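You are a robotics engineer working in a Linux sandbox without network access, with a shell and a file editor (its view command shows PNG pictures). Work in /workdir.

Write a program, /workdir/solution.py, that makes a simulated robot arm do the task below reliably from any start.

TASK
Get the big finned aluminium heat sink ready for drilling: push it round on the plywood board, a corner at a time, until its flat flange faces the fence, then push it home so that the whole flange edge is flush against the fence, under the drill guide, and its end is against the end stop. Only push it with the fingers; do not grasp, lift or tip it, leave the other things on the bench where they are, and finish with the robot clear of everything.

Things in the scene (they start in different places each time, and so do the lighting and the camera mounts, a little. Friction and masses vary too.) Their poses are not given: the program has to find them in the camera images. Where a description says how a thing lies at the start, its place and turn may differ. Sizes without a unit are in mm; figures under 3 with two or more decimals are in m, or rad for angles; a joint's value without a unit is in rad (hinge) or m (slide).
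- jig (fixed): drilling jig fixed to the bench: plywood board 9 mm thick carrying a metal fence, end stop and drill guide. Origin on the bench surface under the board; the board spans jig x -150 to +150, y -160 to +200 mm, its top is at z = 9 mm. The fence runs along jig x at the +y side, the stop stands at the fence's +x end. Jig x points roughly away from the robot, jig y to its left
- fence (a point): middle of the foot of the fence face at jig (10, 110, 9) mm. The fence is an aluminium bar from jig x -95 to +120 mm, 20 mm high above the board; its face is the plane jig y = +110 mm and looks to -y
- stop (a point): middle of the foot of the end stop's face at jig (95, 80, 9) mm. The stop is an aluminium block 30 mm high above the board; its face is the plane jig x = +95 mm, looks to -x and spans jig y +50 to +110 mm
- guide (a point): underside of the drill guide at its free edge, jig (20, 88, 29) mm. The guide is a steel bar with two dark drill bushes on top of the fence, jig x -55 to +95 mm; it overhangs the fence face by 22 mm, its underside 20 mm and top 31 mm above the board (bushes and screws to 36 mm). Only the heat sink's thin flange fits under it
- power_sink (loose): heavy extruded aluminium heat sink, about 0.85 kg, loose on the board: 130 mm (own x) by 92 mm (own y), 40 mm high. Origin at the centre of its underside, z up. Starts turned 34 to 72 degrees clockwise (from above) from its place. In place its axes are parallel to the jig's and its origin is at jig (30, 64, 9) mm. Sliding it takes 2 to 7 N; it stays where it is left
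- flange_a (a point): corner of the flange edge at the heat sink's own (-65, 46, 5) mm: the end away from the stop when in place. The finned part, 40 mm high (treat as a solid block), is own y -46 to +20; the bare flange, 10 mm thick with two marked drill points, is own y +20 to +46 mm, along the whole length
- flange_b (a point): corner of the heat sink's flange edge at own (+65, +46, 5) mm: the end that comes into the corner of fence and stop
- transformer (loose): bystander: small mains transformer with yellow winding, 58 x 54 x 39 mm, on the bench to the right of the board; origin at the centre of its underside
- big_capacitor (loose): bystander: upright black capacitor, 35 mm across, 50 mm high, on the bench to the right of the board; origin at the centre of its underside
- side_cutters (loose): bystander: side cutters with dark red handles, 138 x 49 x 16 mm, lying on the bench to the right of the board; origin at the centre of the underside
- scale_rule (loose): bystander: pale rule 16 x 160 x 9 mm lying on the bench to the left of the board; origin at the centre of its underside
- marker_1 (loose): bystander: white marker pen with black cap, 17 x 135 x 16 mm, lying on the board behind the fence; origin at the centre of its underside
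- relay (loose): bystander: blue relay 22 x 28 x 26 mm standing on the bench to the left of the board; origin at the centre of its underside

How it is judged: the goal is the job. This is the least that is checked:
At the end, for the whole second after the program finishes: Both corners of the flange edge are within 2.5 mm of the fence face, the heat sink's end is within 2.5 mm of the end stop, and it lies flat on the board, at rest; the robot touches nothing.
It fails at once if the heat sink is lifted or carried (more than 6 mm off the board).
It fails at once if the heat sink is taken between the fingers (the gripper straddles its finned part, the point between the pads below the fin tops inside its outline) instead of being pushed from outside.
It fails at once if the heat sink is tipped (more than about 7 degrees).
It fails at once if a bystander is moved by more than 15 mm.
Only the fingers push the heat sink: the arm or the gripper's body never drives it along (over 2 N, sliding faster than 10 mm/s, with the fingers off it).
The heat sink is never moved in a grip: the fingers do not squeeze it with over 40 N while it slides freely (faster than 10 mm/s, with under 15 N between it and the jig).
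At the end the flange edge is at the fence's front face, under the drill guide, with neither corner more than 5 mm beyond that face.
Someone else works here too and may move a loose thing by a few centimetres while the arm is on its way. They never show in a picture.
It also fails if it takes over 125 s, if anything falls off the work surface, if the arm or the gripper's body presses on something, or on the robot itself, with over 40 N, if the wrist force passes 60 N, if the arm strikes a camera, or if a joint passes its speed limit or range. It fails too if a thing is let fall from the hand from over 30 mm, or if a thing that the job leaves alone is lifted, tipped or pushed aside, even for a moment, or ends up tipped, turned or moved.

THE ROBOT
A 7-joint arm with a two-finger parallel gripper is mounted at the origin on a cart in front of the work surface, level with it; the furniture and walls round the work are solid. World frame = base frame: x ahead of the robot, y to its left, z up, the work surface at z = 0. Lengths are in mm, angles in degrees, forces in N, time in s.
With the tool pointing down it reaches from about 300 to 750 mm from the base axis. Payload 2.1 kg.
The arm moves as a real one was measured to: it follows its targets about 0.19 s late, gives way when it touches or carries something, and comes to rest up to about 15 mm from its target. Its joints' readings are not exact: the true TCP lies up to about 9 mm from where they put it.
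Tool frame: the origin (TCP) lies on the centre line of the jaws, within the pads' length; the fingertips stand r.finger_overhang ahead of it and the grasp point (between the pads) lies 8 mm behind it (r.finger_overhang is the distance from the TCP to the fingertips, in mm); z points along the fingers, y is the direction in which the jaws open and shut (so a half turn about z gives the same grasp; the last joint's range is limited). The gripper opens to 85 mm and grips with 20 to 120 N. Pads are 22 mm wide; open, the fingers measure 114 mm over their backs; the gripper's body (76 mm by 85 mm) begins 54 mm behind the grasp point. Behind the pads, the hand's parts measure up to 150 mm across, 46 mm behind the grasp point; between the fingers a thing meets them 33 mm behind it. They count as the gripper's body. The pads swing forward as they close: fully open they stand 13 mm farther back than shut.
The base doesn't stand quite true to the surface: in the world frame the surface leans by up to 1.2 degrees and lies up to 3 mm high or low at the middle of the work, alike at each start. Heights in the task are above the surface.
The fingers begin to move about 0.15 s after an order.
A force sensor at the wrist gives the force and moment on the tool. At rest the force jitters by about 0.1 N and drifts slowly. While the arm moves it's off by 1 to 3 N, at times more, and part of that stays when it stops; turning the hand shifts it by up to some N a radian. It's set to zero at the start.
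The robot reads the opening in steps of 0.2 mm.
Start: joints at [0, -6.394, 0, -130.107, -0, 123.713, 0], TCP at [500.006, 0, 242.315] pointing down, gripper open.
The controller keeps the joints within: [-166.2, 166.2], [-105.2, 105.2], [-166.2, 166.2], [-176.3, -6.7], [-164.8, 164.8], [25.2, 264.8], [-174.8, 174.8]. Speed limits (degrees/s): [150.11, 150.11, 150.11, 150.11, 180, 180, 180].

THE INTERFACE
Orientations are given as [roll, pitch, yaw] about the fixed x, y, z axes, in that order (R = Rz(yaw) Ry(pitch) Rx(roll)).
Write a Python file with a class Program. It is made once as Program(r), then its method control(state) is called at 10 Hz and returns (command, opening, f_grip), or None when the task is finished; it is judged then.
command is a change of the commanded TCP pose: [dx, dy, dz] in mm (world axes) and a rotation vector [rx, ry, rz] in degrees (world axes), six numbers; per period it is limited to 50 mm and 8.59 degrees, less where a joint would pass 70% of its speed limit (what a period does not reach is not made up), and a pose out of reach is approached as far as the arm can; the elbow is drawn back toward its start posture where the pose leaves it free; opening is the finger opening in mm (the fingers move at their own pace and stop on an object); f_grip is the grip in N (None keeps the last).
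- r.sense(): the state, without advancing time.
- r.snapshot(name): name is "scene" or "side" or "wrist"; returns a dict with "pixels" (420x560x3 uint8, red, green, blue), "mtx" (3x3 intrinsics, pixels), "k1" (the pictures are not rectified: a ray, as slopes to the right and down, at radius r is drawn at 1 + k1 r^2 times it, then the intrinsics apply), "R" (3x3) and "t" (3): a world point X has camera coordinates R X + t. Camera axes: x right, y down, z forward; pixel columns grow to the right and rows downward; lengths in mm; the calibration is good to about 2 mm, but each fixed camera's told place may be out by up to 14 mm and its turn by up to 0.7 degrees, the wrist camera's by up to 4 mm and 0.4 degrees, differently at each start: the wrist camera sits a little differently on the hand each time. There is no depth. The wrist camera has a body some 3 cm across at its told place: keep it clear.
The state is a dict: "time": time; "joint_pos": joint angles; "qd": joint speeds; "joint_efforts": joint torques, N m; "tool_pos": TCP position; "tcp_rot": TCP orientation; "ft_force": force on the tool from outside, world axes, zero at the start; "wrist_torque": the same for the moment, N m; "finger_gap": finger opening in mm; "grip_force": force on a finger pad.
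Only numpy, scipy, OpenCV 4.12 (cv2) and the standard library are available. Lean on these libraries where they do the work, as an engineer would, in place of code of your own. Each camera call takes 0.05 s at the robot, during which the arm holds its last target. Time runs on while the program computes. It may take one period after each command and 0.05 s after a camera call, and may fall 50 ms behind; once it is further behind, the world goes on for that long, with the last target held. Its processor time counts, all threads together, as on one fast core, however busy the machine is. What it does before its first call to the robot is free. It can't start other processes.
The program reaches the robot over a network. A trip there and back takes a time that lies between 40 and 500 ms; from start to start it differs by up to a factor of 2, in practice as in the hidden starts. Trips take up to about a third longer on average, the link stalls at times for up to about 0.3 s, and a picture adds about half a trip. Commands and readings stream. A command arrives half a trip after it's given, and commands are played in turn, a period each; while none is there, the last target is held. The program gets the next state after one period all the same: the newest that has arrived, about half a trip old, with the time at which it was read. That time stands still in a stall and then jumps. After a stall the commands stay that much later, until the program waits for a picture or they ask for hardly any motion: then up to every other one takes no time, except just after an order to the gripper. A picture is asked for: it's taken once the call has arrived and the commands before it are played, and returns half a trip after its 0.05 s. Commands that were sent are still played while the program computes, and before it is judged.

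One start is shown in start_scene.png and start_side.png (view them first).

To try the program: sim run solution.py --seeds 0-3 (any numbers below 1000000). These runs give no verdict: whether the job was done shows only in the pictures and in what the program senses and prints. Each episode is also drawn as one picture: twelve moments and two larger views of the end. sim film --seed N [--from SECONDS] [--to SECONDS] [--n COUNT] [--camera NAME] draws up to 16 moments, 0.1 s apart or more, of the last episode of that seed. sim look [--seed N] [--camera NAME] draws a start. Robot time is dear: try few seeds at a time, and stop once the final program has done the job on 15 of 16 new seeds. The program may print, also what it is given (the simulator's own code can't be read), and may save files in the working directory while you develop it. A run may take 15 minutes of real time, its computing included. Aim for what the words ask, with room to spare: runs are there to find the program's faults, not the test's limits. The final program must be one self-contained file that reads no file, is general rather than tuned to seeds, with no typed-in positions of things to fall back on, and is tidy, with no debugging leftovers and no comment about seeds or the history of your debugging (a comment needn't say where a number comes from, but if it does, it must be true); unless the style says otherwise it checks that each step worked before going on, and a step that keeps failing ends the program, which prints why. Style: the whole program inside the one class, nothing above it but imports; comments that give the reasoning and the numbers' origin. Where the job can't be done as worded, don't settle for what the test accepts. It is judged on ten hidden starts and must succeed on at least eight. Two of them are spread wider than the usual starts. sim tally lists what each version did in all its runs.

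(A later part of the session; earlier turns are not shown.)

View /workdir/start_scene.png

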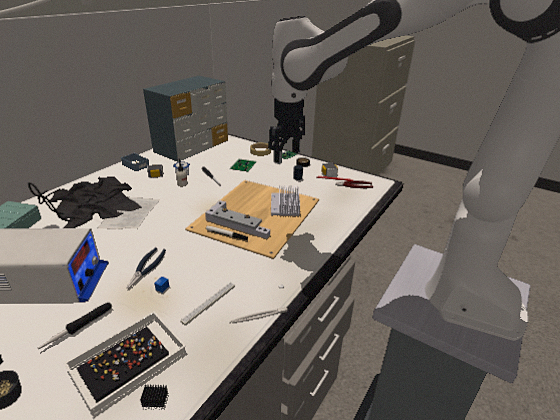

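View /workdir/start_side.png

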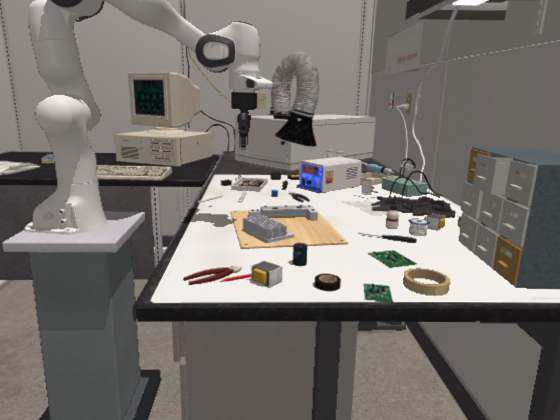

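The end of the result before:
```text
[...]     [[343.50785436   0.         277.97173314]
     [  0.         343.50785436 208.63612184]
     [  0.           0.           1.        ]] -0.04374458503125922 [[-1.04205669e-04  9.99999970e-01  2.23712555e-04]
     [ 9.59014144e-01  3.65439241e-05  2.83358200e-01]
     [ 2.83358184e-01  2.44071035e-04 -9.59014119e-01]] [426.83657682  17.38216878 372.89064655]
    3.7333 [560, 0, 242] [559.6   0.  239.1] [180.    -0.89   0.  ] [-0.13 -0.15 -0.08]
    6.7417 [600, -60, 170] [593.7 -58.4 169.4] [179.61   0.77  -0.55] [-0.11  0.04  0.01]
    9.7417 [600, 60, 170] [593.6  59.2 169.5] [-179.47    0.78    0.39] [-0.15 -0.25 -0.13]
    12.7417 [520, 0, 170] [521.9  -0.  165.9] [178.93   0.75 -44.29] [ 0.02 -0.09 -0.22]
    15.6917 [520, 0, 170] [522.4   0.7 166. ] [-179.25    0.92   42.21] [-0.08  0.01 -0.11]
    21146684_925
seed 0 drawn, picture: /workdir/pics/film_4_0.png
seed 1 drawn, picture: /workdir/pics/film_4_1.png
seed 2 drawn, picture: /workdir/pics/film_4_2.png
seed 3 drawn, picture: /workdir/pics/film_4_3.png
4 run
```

```bash
cd /workdir; cd data; mv p_*_921.pkl p0.pkl; mv p_*_924.pkl p1.pkl; mv p_*_927.pkl p2.pkl; mv p_*_925.pkl p3.pkl; cd ..; cat > dev/show.py <<'E'
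import pickle,cv2,numpy as np
for i in range(4):
    sh,log=pickle.load(open(f'data/p{i}.pkl','rb'))
    im=[p['pixels'][:,:,::-1] for n,p,_,_ in sh if n=='wrist']
    cv2.imwrite(f'pics/m{i}.png',np.vstack([np.hstack(im[:3]),np.hstack(im[3:])]))
sh,log=pickle.load(open(f'data/p0.pkl','rb'))
for st,c in log[:80]: print(round(st['time'],2),c,st['tool_pos'].round(1),st['tcp_rot'].round(2),st['ft_force'].round(1))
for n,p,_,_ in sh[1:3]: print(p['mtx'],p['k1'],-p['R'].T@p['t'])
E
python3 dev/show.py
```

View /workdir/pics/m0.png

View /workdir/pics/m2.png

View /workdir/pics/m3.png

```text
0.0 None [499.8   0.  240.7] [180.     0.18  -0.  ] [0. 0. 0.]
0.98 [5.00458609e+02 1.96884454e-03 2.40724544e+02] [499.8  -0.  240.7] [180.     0.18  -0.  ] [-0.   0.   0.1]
1.09 [5.02403106e+02 1.90454622e-03 2.40766198e+02] [499.8   0.  240.7] [180.     0.18   0.  ] [0.  0.1 0.1]
1.18 [5.05549367e+02 1.80050934e-03 2.40833595e+02] [499.8   0.  240.7] [180.     0.18   0.  ] [ 0.  -0.1  0. ]
1.28 [5.09759887e+02 1.66128083e-03 2.40923790e+02] [499.8   0.  240.7] [180.     0.18   0.  ] [-0. -0.  0.]
1.39 [5.14850646e+02 1.49294563e-03 2.41032840e+02] [499.8   0.  240.6] [180.     0.19  -0.  ] [-0.2  0.1  0. ]
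1.48 [5.20599152e+02 1.30286080e-03 2.41155981e+02] [499.8  -0.  240.2] [180.     0.23   0.  ] [-0.2  0.1 -0. ]
1.58 [5.26754169e+02 1.09933396e-03 2.41287830e+02] [501.1  -0.  240. ] [-180.      0.23   -0.  ] [-0.4  0.4  0.1]
1.69 [5.33046692e+02 8.91260211e-04 2.41422624e+02] [504.8  -0.  240.3] [1.8e+02 1.3e-01 0.0e+00] [-0.3 -0.1 -0.3]
1.79 [5.39201709e+02 6.87733372e-04 2.41554473e+02] [509.6   0.  240.6] [-1.8e+02  2.0e-02  0.0e+00] [-0.8  0.3 -0.3]
1.89 [5.44950215e+02 4.97648543e-04 2.41677613e+02] [515.5  -0.  240.7] [ 1.8e+02 -1.1e-01 -0.0e+00] [0.5 0.1 0.2]
1.98 [5.50040974e+02 3.29313343e-04 2.41786664e+02] [520.7   0.  240.6] [-180.     -0.21   -0.  ] [-0.2 -0.4 -0. ]
2.08 [5.54251494e+02 1.90084829e-04 2.41876859e+02] [527.8  -0.  240.4] [180.    -0.35  -0.  ] [-0.3 -0.  -0. ]
2.19 [5.57397756e+02 8.60479541e-05 2.41944256e+02] [535.    0.  240.2] [-180.     -0.51   -0.  ] [-0.5  0.2 -0.1]
2.29 [5.59342252e+02 2.17496293e-05 2.41985910e+02] [541.4   0.  239.9] [180.    -0.65   0.  ] [0.3 0.5 0.3]
2.39 [ 5.60000000e+02 -3.38813179e-20  2.42000000e+02] [547.2  -0.  239.6] [180.    -0.78  -0.  ] [-0.2 -0.3 -0.4]
2.49 [ 5.60000000e+02 -3.38813179e-20  2.42000000e+02] [552.1  -0.  239.4] [180.    -0.89  -0.  ] [-0.5  0.1 -0.3]
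2.58 [ 5.60000000e+02 -3.38813179e-20  2.42000000e+02] [555.2  -0.  239.1] [-180.     -0.94   -0.  ] [-0.1  0.   0.2]
2.69 [ 5.60000000e+02 -3.38813179e-20  2.42000000e+02] [558.    0.  238.9] [180.    -0.93   0.  ] [-0.1  0.1 -0.1]
2.78 [ 5.60000000e+02 -3.38813179e-20  2.42000000e+02] [559.1  -0.  238.8] [180.    -0.91  -0.  ] [ 0.3  0.1 -0.4]
2.89 [ 5.60000000e+02 -3.38813179e-20  2.42000000e+02] [559.5  -0.  238.9] [-180.    -0.9    0. ] [-0.1 -0.2  0. ]
2.99 [ 5.60000000e+02 -3.38813179e-20  2.42000000e+02] [559.6   0.  239. ] [-180.     -0.89   -0.  ] [-0.2 -0.  -0. ]
3.09 [ 5.60000000e+02 -3.38813179e-20  2.42000000e+02] [559.6   0.  239.1] [180.    -0.89   0.  ] [-0.   0.2 -0. ]
3.18 [ 5.60000000e+02 -3.38813179e-20  2.42000000e+02] [559.6  -0.  239.1] [180.    -0.89   0.  ] [-0.1  0.  -0.1]
3.29 [ 5.60000000e+02 -3.38813179e-20  2.42000000e+02] [559.6  -0.  239.1] [180.    -0.89  -0.  ] [-0.1  0.1 -0.1]
3.38 [ 5.60000000e+02 -3.38813179e-20  2.42000000e+02] [559.6   0.  239.1] [-180.     -0.89    0.  ] [-0.1  0.  -0.1]
3.83 [560.43704799  -0.65557198 241.21331363] [559.6  -0.  239.1] [180.    -0.89  -0.  ] [-0.1  0.   0. ]
3.93 [561.72909085  -2.59363627 238.88763648] [559.6  -0.  239.1] [180.    -0.89  -0.  ] [-0.1  0.1 -0.2]
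4.03 [563.81966011  -5.72949017 235.1246118 ] [559.6  -0.  239.1] [-180.     -0.89   -0.  ] [-0.1  0.1  0. ]
4.13 [566.61738787  -9.92608181 230.08870183] [559.6   0.  239. ] [180.    -0.88   0.  ] [-0.  -0.3  0.1]
4.22 [570. -15. 224.] [559.6  -0.  238.2] [180.   -0.8  -0. ] [-0.  -0.1  0.3]
4.33 [573.81966011 -20.72949017 217.1246118 ] [559.7  -0.9 236.1] [ 1.7999e+02 -6.0000e-01 -9.0000e-02] [-0.4  0.4  0.3]
4.42 [577.90943073 -26.8641461  209.76302468] [560.1  -3.2 233.1] [179.99  -0.32  -0.31] [-0.7  0.4  0.1]
4.53 [582.09056927 -33.1358539  202.23697532] [561.1  -7.7 228. ] [ 1.7997e+02  1.3000e-01 -5.0000e-01] [ 0.2  1.  -0.2]
4.63 [586.18033989 -39.27050983 194.8753882 ] [563.1 -13.4 222.2] [179.94   0.45  -0.58] [0.4 0.4 0. ]
4.73 [590. -45. 188.] [566.5 -19.7 215.3] [179.91   0.56  -0.62] [ 0.4 -0.3  0.9]
4.83 [593.38261213 -50.07391819 181.91129817] [570.1 -25.8 208.4] [179.87   0.62  -0.63] [ 0.2  0.1 -0.5]
4.93 [596.18033989 -54.27050983 176.8753882 ] [574.4 -32.8 199.9] [179.81   0.67  -0.63] [0.7 0.8 0.4]
5.03 [598.27090915 -57.40636373 173.11236352] [578.3 -38.8 192.6] [179.77   0.72  -0.62] [ 0.3 -0.2 -0.5]
5.13 [599.56295201 -59.34442802 170.78668637] [582.  -44.2 185.9] [179.72   0.75  -0.6 ] [-1.  -0.3 -1.1]
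5.22 [600. -60. 170.] [585.  -48.7 180.5] [179.68   0.78  -0.59] [ 0.8 -0.8 -0. ]
5.33 [600. -60. 170.] [587.9 -52.8 175.5] [179.65   0.81  -0.57] [-0.  -0.  -0.7]
5.42 [600. -60. 170.] [590.1 -55.7 171.8] [179.63   0.84  -0.56] [-0.2  0.1 -0.4]
5.53 [600. -60. 170.] [591.8 -57.6 169.4] [179.62   0.87  -0.56] [ 0.2 -0.2  0.1]
5.63 [600. -60. 170.] [592.6 -58.3 168.7] [179.62   0.88  -0.56] [-0.2  0.2 -0. ]
5.72 [600. -60. 170.] [593.1 -58.3 168.9] [179.62   0.84  -0.55] [ 0.1 -0.1  0.2]
5.83 [600. -60. 170.] [593.5 -58.3 169.3] [179.61   0.79  -0.55] [0. 0. 0.]
5.92 [600. -60. 170.] [593.6 -58.4 169.4] [179.61   0.77  -0.55] [0.1 0.1 0.1]
6.03 [600. -60. 170.] [593.7 -58.4 169.4] [179.61   0.77  -0.55] [-0.   0.2  0.1]
6.12 [600. -60. 170.] [593.7 -58.4 169.4] [179.61   0.77  -0.55] [-0.   0.2  0. ]
6.23 [600. -60. 170.] [593.7 -58.4 169.5] [179.61   0.77  -0.56] [-0.1  0.1  0.1]
6.67 [600.         -58.68885604 170.        ] [593.6 -58.8 169.4] [179.61   0.77  -0.59] [0.  0.1 0.1]
6.76 [600.         -54.81272746 170.        ] [593.6 -58.8 169.4] [179.61   0.77  -0.6 ] [-0.   0.2  0.1]
6.87 [600.         -48.54101966 170.        ] [593.6 -58.8 169.4] [179.61   0.77  -0.6 ] [-0.1  0.2  0. ]
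6.95 [600.         -40.14783638 170.        ] [593.6 -58.8 169.4] [179.61   0.77  -0.6 ] [-0.1  0.3  0.2]
7.07 [600. -30. 170.] [593.7 -58.1 169.4] [179.63   0.77  -0.53] [-0.2 -0.3  0.3]
7.17 [600.         -18.54101966 170.        ] [593.9 -55.3 169.4] [179.69   0.76  -0.28] [0.  0.3 1. ]
7.27 [600.         -6.2717078 170.       ] [594.4 -50.  169.4] [1.7981e+02 7.6000e-01 1.4000e-01] [-0.5  0.1 -0.1]
7.35 [600.          6.2717078 170.       ] [594.9 -43.6 169.4] [179.91   0.75   0.33] [ 0.6 -0.5  0.7]
7.47 [600.          18.54101966 170.        ] [595.7 -31.5 169.4] [-179.97    0.74    0.45] [-0.6  0.4  0.1]
7.56 [600.  30. 170.] [596.2 -20.1 169.4] [-179.88    0.73    0.49] [ 0.4  0.3 -0.3]
7.66 [600.          40.14783638 170.        ] [596.5  -6.7 169.4] [-179.79    0.73    0.52] [-0.6 -0.4 -0. ]
7.77 [600.          48.54101966 170.        ] [596.5   7.7 169.4] [-179.7     0.74    0.52] [-0.6  0.5  0.3]
7.86 [600.          54.81272746 170.        ] [596.2  19.3 169.4] [-179.63    0.74    0.51] [0.6 0.4 1. ]
7.96 [600.          58.68885604 170.        ] [595.7  30.8 169.5] [-179.56    0.75    0.5 ] [-0.1  0.6 -0. ]
8.06 [600.  60. 170.] [595.1  40.8 169.5] [-179.51    0.76    0.47] [-0.   0.7 -0.4]
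8.16 [600.  60. 170.] [594.5  48.9 169.5] [-179.48    0.77    0.45] [-0.7  0.2  0.1]
8.25 [600.  60. 170.] [594.1  54.3 169.5] [-179.47    0.77    0.43] [ 0.1 -0.1  0.1]
8.36 [600.  60. 170.] [593.7  58.  169.5] [-179.47    0.78    0.41] [-0.2 -0.4  0.2]
8.46 [600.  60. 170.] [593.6  59.2 169.5] [-179.47    0.78    0.4 ] [-0.2  0.3  0.2]
8.56 [600.  60. 170.] [593.6  59.2 169.5] [-179.47    0.78    0.39] [0.  0.1 0.2]
8.67 [600.  60. 170.] [593.6  59.2 169.5] [-179.47    0.78    0.39] [-0.1 -0.   0.1]
8.76 [600.  60. 170.] [593.6  59.2 169.5] [-179.47    0.78    0.39] [0.1 0.2 0.2]
8.87 [600.  60. 170.] [593.6  59.2 169.5] [-179.47    0.78    0.39] [-0.1 -0.1  0. ]
8.96 [600.  60. 170.] [593.6  59.2 169.5] [-179.47    0.78    0.39] [ 0.1 -0.1  0.1]
9.06 [600.  60. 170.] [593.6  59.2 169.5] [-179.47    0.78    0.39] [-0.1 -0.   0.1]
9.45 [599.12590403  59.34442802 170.        ] [593.6  59.3 169.5] [-179.47    0.78    0.39] [-0.   0.   0.1]
9.62 [596.54181831  57.40636373 170.        ] [593.6  59.3 169.5] [-179.47    0.78    0.4 ] [-0.  -0.   0.2]
9.72 [592.36067977  54.27050983 170.        ] [593.6  59.3 169.5] [-179.47    0.78    0.39] [-0.1 -0.1  0.1]
9.79 [586.76522425  50.07391819 170.        ] [593.6  59.3 169.5] [-179.47    0.78    0.28] [-0.1  0.1  0.1]
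[[384.95733818   0.         273.68551005]
 [  0.         384.95733818 204.92362344]
 [  0.           0.           1.        ]] 0.008871850515305924 [-23.09569968 820.15990847 667.43695964]
[[422.44024714   0.         271.81922454]
 [  0.         422.44024714 206.72065573]
 [  0.           0.           1.        ]] 0.03274315176674353 [  532.42857813 -1290.69202189   392.36127223]
```

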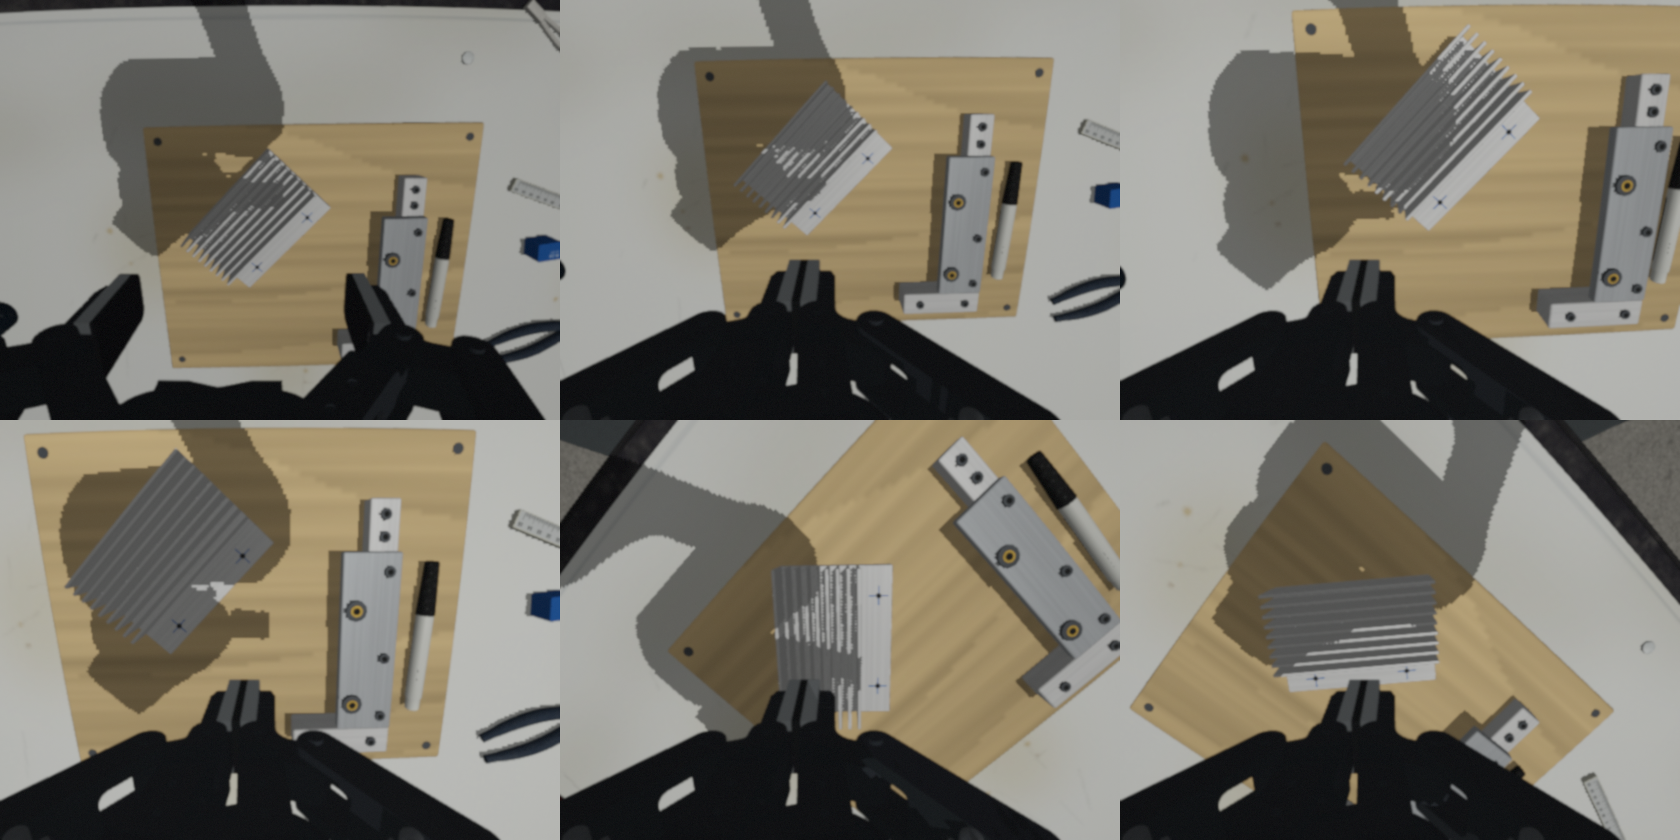

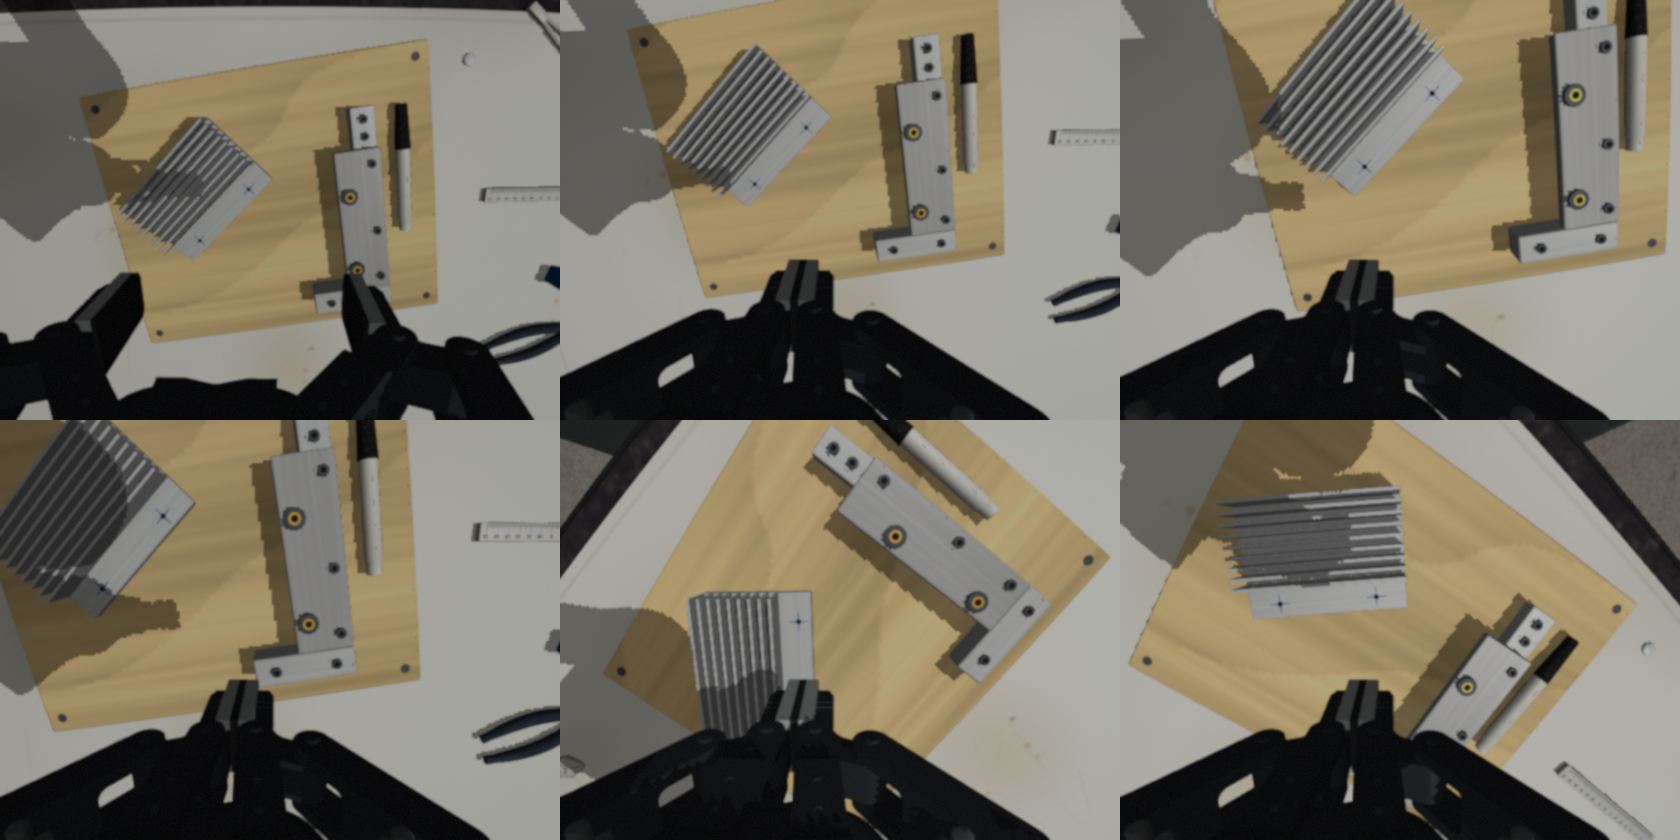

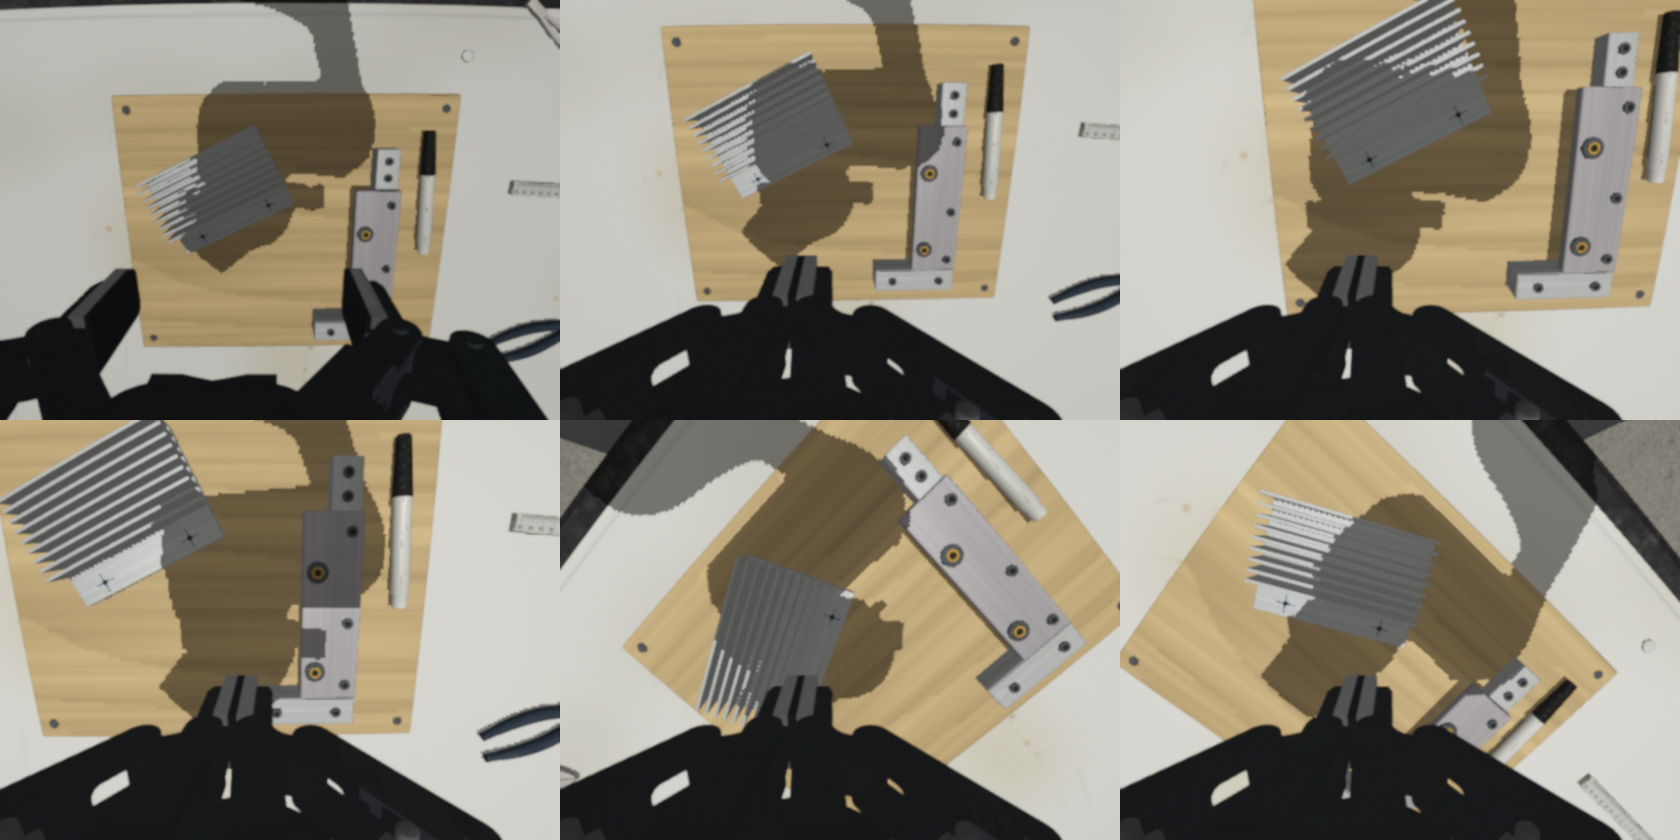

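```bash
cd /workdir; cat > dev/z.py <<'E'
import pickle,cv2,numpy as np
def get(i,k): return [p for n,p,_,_ in pickle.load(open(f'data/p{i}.pkl','rb'))[0] if n=='wrist'][k]['pixels']
rows=[]
for i,k,(x,y) in ((2,4,(90,140)),(0,2,(210,15)),(3,3,(0,0))):
    im=get(i,k)[y:y+220,x:x+230]; f=im.astype(np.float32)
    w=(f[...,0]-f[...,2])/(f[...,0]+f[...,2]+8)
    a=cv2.resize(im[:,:,::-1],None,fx=2.5,fy=2.5,interpolation=cv2.INTER_CUBIC)
    b=cv2.resize(np.clip((w+.1)*600,0,255).astype(np.uint8),None,fx=2.5,fy=2.5,interpolation=cv2.INTER_NEAREST)
    rows.append(np.vstack([a,cv2.cvtColor(b,8)]))
cv2.imwrite('pics/z.png',np.hstack(rows))
for i in range(4):
    im=get(i,1); f=im.astype(np.float32); w=(f[...,0]-f[...,2])/(f[...,0]+f[...,2]+8)
    print(np.histogram(w[:250],np.arange(-.1,.5,.04))[0], im[380:,400:450].reshape(-1,3).mean(0), im[380:,400:450].max())
E
python3 dev/z.py
```

View /workdir/pics/z.png

```text
[   27   525 77294 14844  1034   911  1011 30417 13317     6    15    18
    18     0] [20.828  21.9205 23.481 ] 173
[    0    43   126 67060 28877  1197  1298  1292 33712  6361    32     2
     0     0] [37.781  36.823  35.0195] 175
[   44   561 36624 42150  1186   936   928  6291 49701  1424    28    28
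    46    26] [19.978 20.441 21.063] 167
[   22   187 55136 28513  1246   959  1117 24344 28329    69    19    15
    44     0] [26.768  28.4325 29.5895] 191
```

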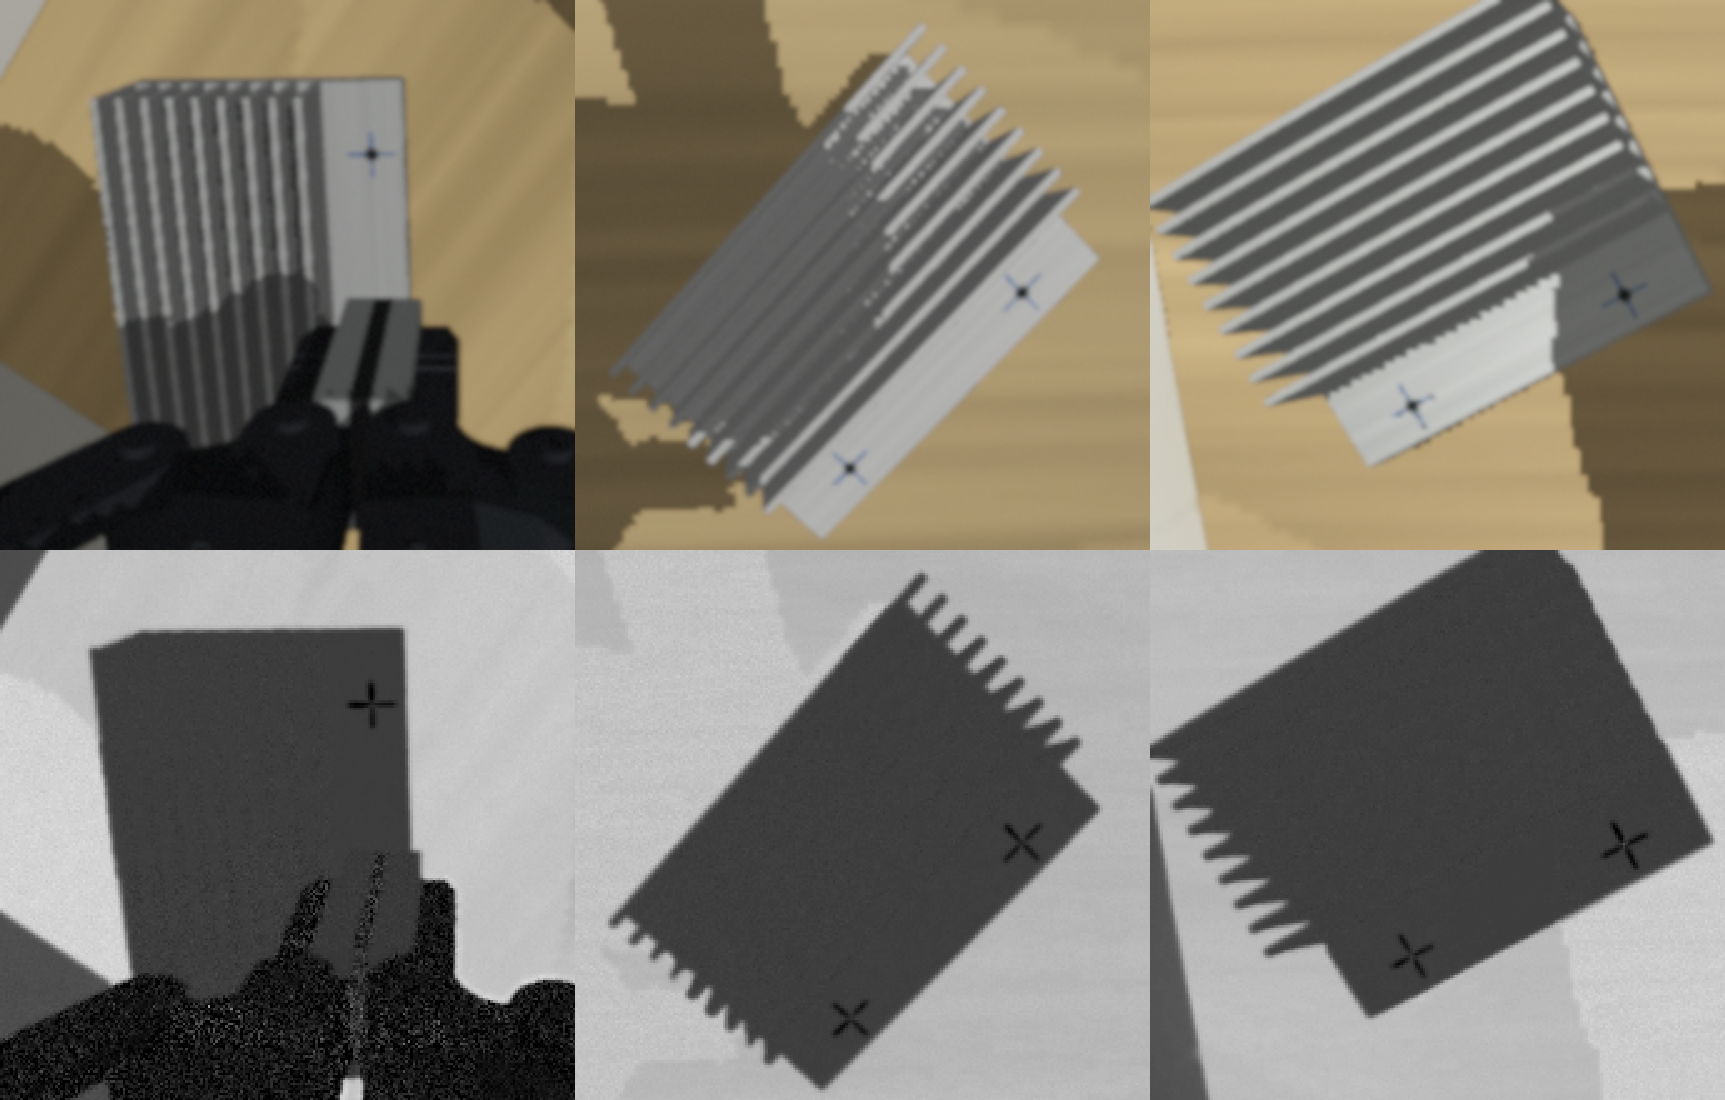

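```bash
cd /workdir; cat > dev/vis.py <<'E'
import itertools

import cv2
import numpy as np
from scipy.ndimage import map_coordinates
from scipy.optimize import least_squares
from scipy.spatial.transform import Rotation


class Vis:
    BOARD = ((-150, -160, -9), (150, 200, 0))
    FENCE = ((-95, 110, 0), (120, 135, 20))
    GUIDE = ((-55, 88, 20), (95, 135, 31))
    STOP = ((95, 50, 0), (120, 135, 30))
    BEHIND = ((-125, 125, 0), (130, 185, 20))
    PLATE = ((-65, -46, 0), (65, 46, 10))
    FINS = ((-65, -46, 10), (65, 20, 40))
    HAND = np.array([(0, 368), (145, 292), (188, 292), (195, 256), (218, 242), (268, 242),
                     (288, 258), (288, 294), (332, 294), (545, 420), (0, 420)], np.int32)

    @staticmethod
    def turn(angle):
        c, s = np.cos(angle), np.sin(angle)
        return np.array([[c, -s, 0], [s, c, 0], [0, 0, 1.0]])

    def place(self, sink, points):
        return np.asarray(points, float) @ self.turn(sink[2]).T + [sink[0], sink[1], 0]

    def prepare(self, shot):
        rgb = cv2.undistort(shot["pixels"], shot["mtx"], np.array([shot["k1"], 0, 0, 0])).astype(np.float32)
        usable = np.zeros(rgb.shape[:2], np.uint8)
        usable[3:-3, 3:-3] = 1
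        cv2.fillPoly(usable, [self.HAND], 0)
        warm, level = rgb[..., 0] - rgb[..., 2], rgb[..., 0] + rgb[..., 2] + 8
        ratio = cv2.blur(warm, (3, 3)) / cv2.blur(level, (3, 3))
        values = ratio[usable > 0][::7]
        grey, wood = np.percentile(values, [10, 90])
        for _ in range(4):
            split = (grey + wood) / 2
            grey, wood = np.median(values[values <= split]), np.median(values[values >= split])
        return dict(K=shot["mtx"], R=shot["R"], t=shot["t"], usable=usable,
                    wood=(ratio > (grey + wood) / 2) & (usable > 0),
                    amount=warm - grey * level, share=(ratio - grey) / (wood - grey + 1e-6))

    @staticmethod
    def project(view, jig, points):
        cam = (points @ jig[0].T + jig[1]) @ view["R"].T + view["t"]
        return (cam @ view["K"].T)[:, :2] / np.maximum(cam[:, 2:], 1)

    @staticmethod
    def eye(view, jig):
        return jig[0].T @ (-view["R"].T @ view["t"] - jig[1])

    def unproject(self, view, jig, pixels, height):
        rays = np.c_[pixels, np.ones(len(pixels))] @ np.linalg.inv(view["K"]).T @ view["R"] @ jig[0]
        eye = self.eye(view, jig)
        return eye + rays * ((height - eye[2]) / rays[:, 2:])

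    def paint(self, canvas, view, jig, box, value, sink=(0, 0, 0)):
        corners = self.project(view, jig, self.place(sink, list(itertools.product(*zip(*box)))))
        cv2.fillConvexPoly(canvas, cv2.convexHull(np.int32(np.round(corners * 16))), value, shift=4)

    def bare(self, view, jig):
        canvas = np.zeros_like(view["usable"])
        self.paint(canvas, view, jig, self.BOARD, 1)
        for box in (self.FENCE, self.GUIDE, self.STOP, self.BEHIND):
            self.paint(canvas, view, jig, box, 2)
        return canvas

    def rough_jig(self, view):
        count, labels, stats, _ = cv2.connectedComponentsWithStats(
            cv2.morphologyEx(np.uint8(view["wood"]), cv2.MORPH_OPEN, np.ones((5, 5), np.uint8)))
        if count < 2:
            return None
        rows, cols = np.nonzero(labels == 1 + np.argmax(stats[1:, cv2.CC_STAT_AREA]))
        outline = cv2.convexHull(np.c_[cols, rows].astype(np.int32))[:, 0]
        flat = self.unproject(view, (np.eye(3), np.zeros(3)), outline, 9)
        centre, size, angle = cv2.minAreaRect(np.float32(flat[:, :2]))
        R = self.turn(np.radians((angle + 45) % 90 - 45))
        return R, np.array([*centre, 9]) - R @ [0, 20, 0]

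    def rough_sink(self, view, jig):
        board = cv2.erode(np.uint8(self.bare(view, jig) == 1), np.ones((7, 7), np.uint8)) & view["usable"]
        metal = cv2.morphologyEx(board & ~view["wood"], cv2.MORPH_OPEN, np.ones((7, 7), np.uint8))
        count, labels, stats, centres = cv2.connectedComponentsWithStats(metal)
        if count < 2:
            return None
        index = 1 + np.argmax(stats[1:, cv2.CC_STAT_AREA])
        blob = labels == index
        seen = self.unproject(view, jig, centres[index][None], 20)[0]
        best, best_overlap = None, 0.7
        for angle in np.radians(np.arange(-110, 50, 6)):
            sink = np.array([seen[0], seen[1], angle])
            for _ in range(3):
                drawn = np.zeros_like(board)
                for box in (self.PLATE, self.FINS):
                    self.paint(drawn, view, jig, box, 1, sink)
                drawn &= board
                m = cv2.moments(drawn, True)
                if m["m00"] == 0:
                    break
                middle = np.array([[m["m10"], m["m01"]]]) / m["m00"]
                sink[:2] += (seen - self.unproject(view, jig, middle, 20)[0])[:2]
            common = np.count_nonzero(drawn & blob)
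            overlap = common / (m["m00"] + stats[index, cv2.CC_STAT_AREA] - common)
            if overlap > best_overlap:
                best, best_overlap = sink, overlap
        return best

    @staticmethod
    def rim(box, eye, step, axes=(0, 1, 2)):
        points, alongs = [], []
        for a in axes:
            b, c = (a + 1) % 3, (a + 2) % 3
            for i, j in itertools.product((0, 1), (0, 1)):
                if ((eye[b] > box[i][b]) == i) != ((eye[c] > box[j][c]) == j):
                    run = np.arange(box[0][a] + 2.5, box[1][a] - 2, step)
                    edge = np.zeros((len(run), 3))
                    edge[:, a], edge[:, b], edge[:, c] = run, box[i][b], box[j][c]
                    points.append(edge)
                    alongs.append(np.tile(np.eye(3)[a], (len(run), 1)))
        return np.vstack(points), np.vstack(alongs)

    def match(self, view, jig, sink, reach):
        canvas = self.bare(view, jig)
        eye = self.eye(view, jig)
        parts = [(self.BOARD, 10, (0, 1), False), (self.FENCE, 4, (0, 1), False),
                 (self.GUIDE, 4, (0, 1), False), (self.STOP, 4, (0, 1), False)]
        if sink is not None:
            parts += [(self.PLATE, 3, (0, 1), True), (self.FINS, 3, (0,), True)]
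            for box in (self.PLATE, self.FINS):
                self.paint(canvas, view, jig, box, 2, sink)
        canvas[view["usable"] == 0] = 3
        offsets = np.arange(-reach - 3, reach + 3.1, 0.5)
        found = []
        for box, step, axes, loose in parts:
            pose = sink if loose else np.zeros(3)
            points, alongs = self.rim(box, self.turn(-pose[2]) @ (eye - [pose[0], pose[1], 0]), step, axes)
            at = self.project(view, jig, self.place(pose, points))
            along = self.project(view, jig, self.place(pose, points + alongs)) - at
            normal = along[:, ::-1] * [1, -1] / np.linalg.norm(along, axis=1, keepdims=True)
            middle = self.project(view, jig, self.place(pose, [np.mean(box, axis=0)]))
            normal *= np.sign(np.sum(normal * (at - middle), axis=1, keepdims=True))
            if box is self.BOARD:
                normal = -normal

            def read(image, distances, order, outside):
                line = at[:, None] + normal[:, None] * np.asarray(distances)[:, None]
                return map_coordinates(image, [line[..., 1], line[..., 0]], order=order, cval=outside)

            labels = read(canvas, [-3, 1.5, 3, 5], 0, 3)
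            keep = np.all(labels[:, 1:] == 1, axis=1) & (labels[:, 0] == (0 if box is self.BOARD else 2))
            points, at, normal = points[keep], at[keep], normal[keep]
            if not len(points):
                continue
            share = np.clip(read(view["share"], offsets, 1, 0), 0, 1)
            rise = (share[:, 12:] - share[:, :-12] + share[:, 8:-4] - share[:, 4:-8]) / 2
            rise[read(view["usable"], offsets[6:-6], 0, 0) == 0] = 0
            peak = np.argmax(rise - 0.01 * np.abs(offsets[6:-6]), axis=1)
            good = rise[np.arange(len(at)), peak] > 0.6
            at = at + normal * offsets[6:-6][peak, None]
            amount = read(view["amount"], np.linspace(-3, 3, 13), 1, 0)
            low, high = amount[:, :2].mean(axis=1), amount[:, -2:].mean(axis=1)
            filled = np.clip((amount - low[:, None]) / np.maximum(high - low, 1)[:, None], 0, 1)
            at = at + normal * (3 - np.trapezoid(filled, dx=0.5, axis=1))[:, None]
            found.append(np.c_[points, at, normal, np.full(len(at), loose), good])
        return np.vstack(found) if found else np.zeros((0, 9))

    def fit(self, view, prior, spread, sink, reaches=(14, 8, 4, 2)):
        guess = np.zeros(3) if sink is None else np.array(sink, float)
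        sigma = np.r_[spread, 30, 30, 0.5]
        x = np.zeros(9)

        def poses(x):
            return (prior[0] @ Rotation.from_rotvec(x[3:6]).as_matrix(), prior[1] + x[:3]), guess + x[6:]

        def misfit(x, rows):
            jig, pose = poses(x)
            points = np.where(rows[:, 7:8] > 0, self.place(pose, rows[:, :3]), rows[:, :3])
            return np.sum((self.project(view, jig, points) - rows[:, 3:5]) * rows[:, 5:7], axis=1)

        for reach in reaches:
            jig, pose = poses(x)
            expected = self.match(view, jig, None if sink is None else pose, reach)
            rows = expected[expected[:, 8] > 0]
            scale = max(reach / 4, 0.7)
            for _ in range(2):
                weight = 0.5 / np.sqrt(1 + (misfit(x, rows) / scale) ** 2)
                x = least_squares(lambda x: np.r_[weight * misfit(x, rows), x / sigma], x,
                                  x_scale=sigma, method="lm", max_nfev=40).x
        agree = (expected[:, 8] > 0) & (np.abs(misfit(x, expected)) < 1.5)
        loose = expected[:, 7] > 0
        self.dbg = expected, misfit(x, expected)
        return *poses(x), (agree[~loose].sum(), (~loose).sum()), (agree[loose].sum(), loose.sum())
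E
cat > dev/t1.py <<'E'
import pickle,time,sys; sys.path.insert(0,'dev')
from vis import *
np.set_printoptions(precision=1,suppress=True,linewidth=150)
V=Vis()
for i in range(4):
    W=[p for n,p,_,_ in pickle.load(open(f'data/p{i}.pkl','rb'))[0] if n=='wrist']
    ims=[]
    for k in (1,2,3,4,5,0):
        t=time.process_time(); v=V.prepare(W[k])
        if k in(1,0):
            jig=V.rough_jig(v); print('rough',jig[1]); jig,_,a,b=V.fit(v,jig,[30,30,5,.02,.02,.2],None,(25,14,6)); s0=V.rough_sink(v,jig); print('rs',s0)
            j,s,a,b=V.fit(v,jig,[30,30,5,.02,.02,.2],s0); J=j; S=s
        else: j,s,a,b=V.fit(v,J,[4,4,3,.01,.01,.01],S)
        e,m=V.dbg; g=e[:,8]>0
        print(i,k,j[1],Rotation.from_matrix(j[0]).as_euler('xyz',degrees=True),s[:2],round(np.degrees(s[2]),1),np.array(a+b),np.std(m[g]).round(2),round(time.process_time()-t,2))
        im=cv2.resize(cv2.undistort(W[k]['pixels'],v['K'],np.array([W[k]['k1'],0,0,0]))[:,:,::-1],None,fx=1,fy=1).copy()
        for r,mm in zip(e,m): cv2.circle(im,(int(r[3]+.5),int(r[4]+.5)),1,(0,0,255) if not r[8] else (0,255,0) if abs(mm)<.7 else (255,0,0) if mm>0 else (255,0,255),-1)
        ims.append(im)
    cv2.imwrite(f'pics/m{i}.png',np.vstack([np.hstack(ims[:3]),np.hstack(ims[3:])]))
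E
python3 dev/t1.py
```

View /workdir/pics/m1.png

```text
rough [592.5  36.3   9. ]
rs [-49.8 -40.9  -0.8]
0 1 [593.3  38.4   9.7] [-1.3 -1.3  1. ] [-48.2 -43.3] -44.4 [138 143 100 100] 0.33 0.11
0 2 [590.6  39.3   8.9] [-1.5 -0.8  1. ] [-47.7 -43.9] -44.2 [107 112 133 134] 0.47 0.05
0 3 [593.4  39.6  10.4] [-0.8 -1.1  1.1] [-48. -43.] -44.4 [ 77  81 122 122] 0.26 0.04
0 4 [593.   38.9  10.3] [-1.  -1.1  1. ] [-48. -43.] -44.3 [103 116  95  95] 0.55 0.04
0 5 [590.8  42.   10. ] [-1.  -0.8  1. ] [-48.2 -43.2] -44.3 [89 89 64 66] 0.34 0.04
rough [582.1  38.    9. ]
rs [-50.6 -41.   -0.8]
0 0 [593.4  39.5  10.3] [-1.1 -1.1  0.9] [-48.3 -43.7] -44.4 [ 95 106 138 138] 0.27 0.1
rough [603.8 -82.7   9. ]
rs [-56.6 -58.   -1. ]
1 1 [604.6 -81.    9.3] [-1.  -0.7  9.4] [-54.5 -61.2] -56.3 [123 126 118 118] 0.21 0.1
1 2 [602.7 -79.7   8.9] [-1.2 -0.8  9.6] [-55.  -61.3] -56.4 [115 118 119 119] 0.41 0.04
1 3 [604.8 -80.1   9.1] [-0.9 -0.8  9.5] [-54.8 -61.9] -56.3 [80 80 72 72] 0.15 0.04
1 4 [602.5 -79.3  10.2] [-1.1 -0.6  9.6] [-55.  -61.2] -56.5 [129 137  27  27] 0.34 0.04
1 5 [604.5 -76.7  10.6] [-1.2 -0.5  9.5] [-54.5 -61.2] -56.3 [ 61  64 102 102] 0.28 0.04
rough [561.6 -88.4   9. ]
rs None
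1 0 [561.5 -87.2   8.7] [-0.9 -0.5  9.4] [0. 0.] 0.0 [ 36 122   0   0] 0.07 0.09
rough [538.7  -9.    9. ]
rs [-34.6 -54.1  -1. ]
2 1 [538.5  -7.6   6.6] [-1.1 -0.7  8.9] [-33.3 -56.3] -52.7 [152 155 122 122] 0.41 0.11
2 2 [536.1  -7.1   7.1] [-1.  -0.5  9. ] [-32.2 -56.3] -52.7 [109 120  91  91] 0.46 0.04
2 3 [538.4  -7.5   6.6] [-0.7 -0.6  8.9] [-32.8 -55.8] -52.7 [112 118  92  92] 0.39 0.04
2 4 [538.9  -8.9   6.6] [-0.7 -0.7  9. ] [-33.2 -56.1] -52.8 [146 157  83  83] 0.49 0.04
2 5 [535.5  -4.4   8. ] [-0.7 -0.6  9. ] [-33.1 -56.1] -52.7 [ 83  95 101 101] 0.46 0.04
rough [537.5  -8.2   9. ]
rs [-35.  -51.8  -0.9]
2 0 [538.5  -7.1   7.5] [-0.8 -1.2  8.9] [-32.6 -56. ] -52.6 [142 153 110 114] 0.4 0.11
rough [562.    5.6   9. ]
rs [-51.3 -49.6  -1.2]
3 1 [562.9   7.3   9.3] [-1.1 -1.   0.4] [-50.3 -52.6] -64.5 [150 156 124 124] 0.4 0.11
3 2 [560.5   8.2   8.8] [-1.3 -0.7  0.4] [-49.8 -53.1] -64.3 [108 120  91  91] 0.53 0.04
3 3 [562.5   7.8   9.7] [-1.1 -0.7  0.3] [-49.6 -52.6] -64.3 [ 99 103 106 106] 0.43 0.04
3 4 [562.7   8.9   9.2] [-1.  -0.8  0.4] [-50.2 -52.5] -64.4 [136 147  93  93] 0.57 0.04
3 5 [561.5   9.6  10.3] [-1.1 -0.6  0.4] [-50.7 -53.4] -64.3 [ 88  92 138 138] 0.42 0.04
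rough [557.9   6.5   9. ]
rs [-51.3 -48.6  -1.1]
3 0 [562.8   8.   10.1] [-0.6 -0.6  0.3] [-50.3 -52.5] -64.3 [ 95 112 152 152] 0.5 0.11
```

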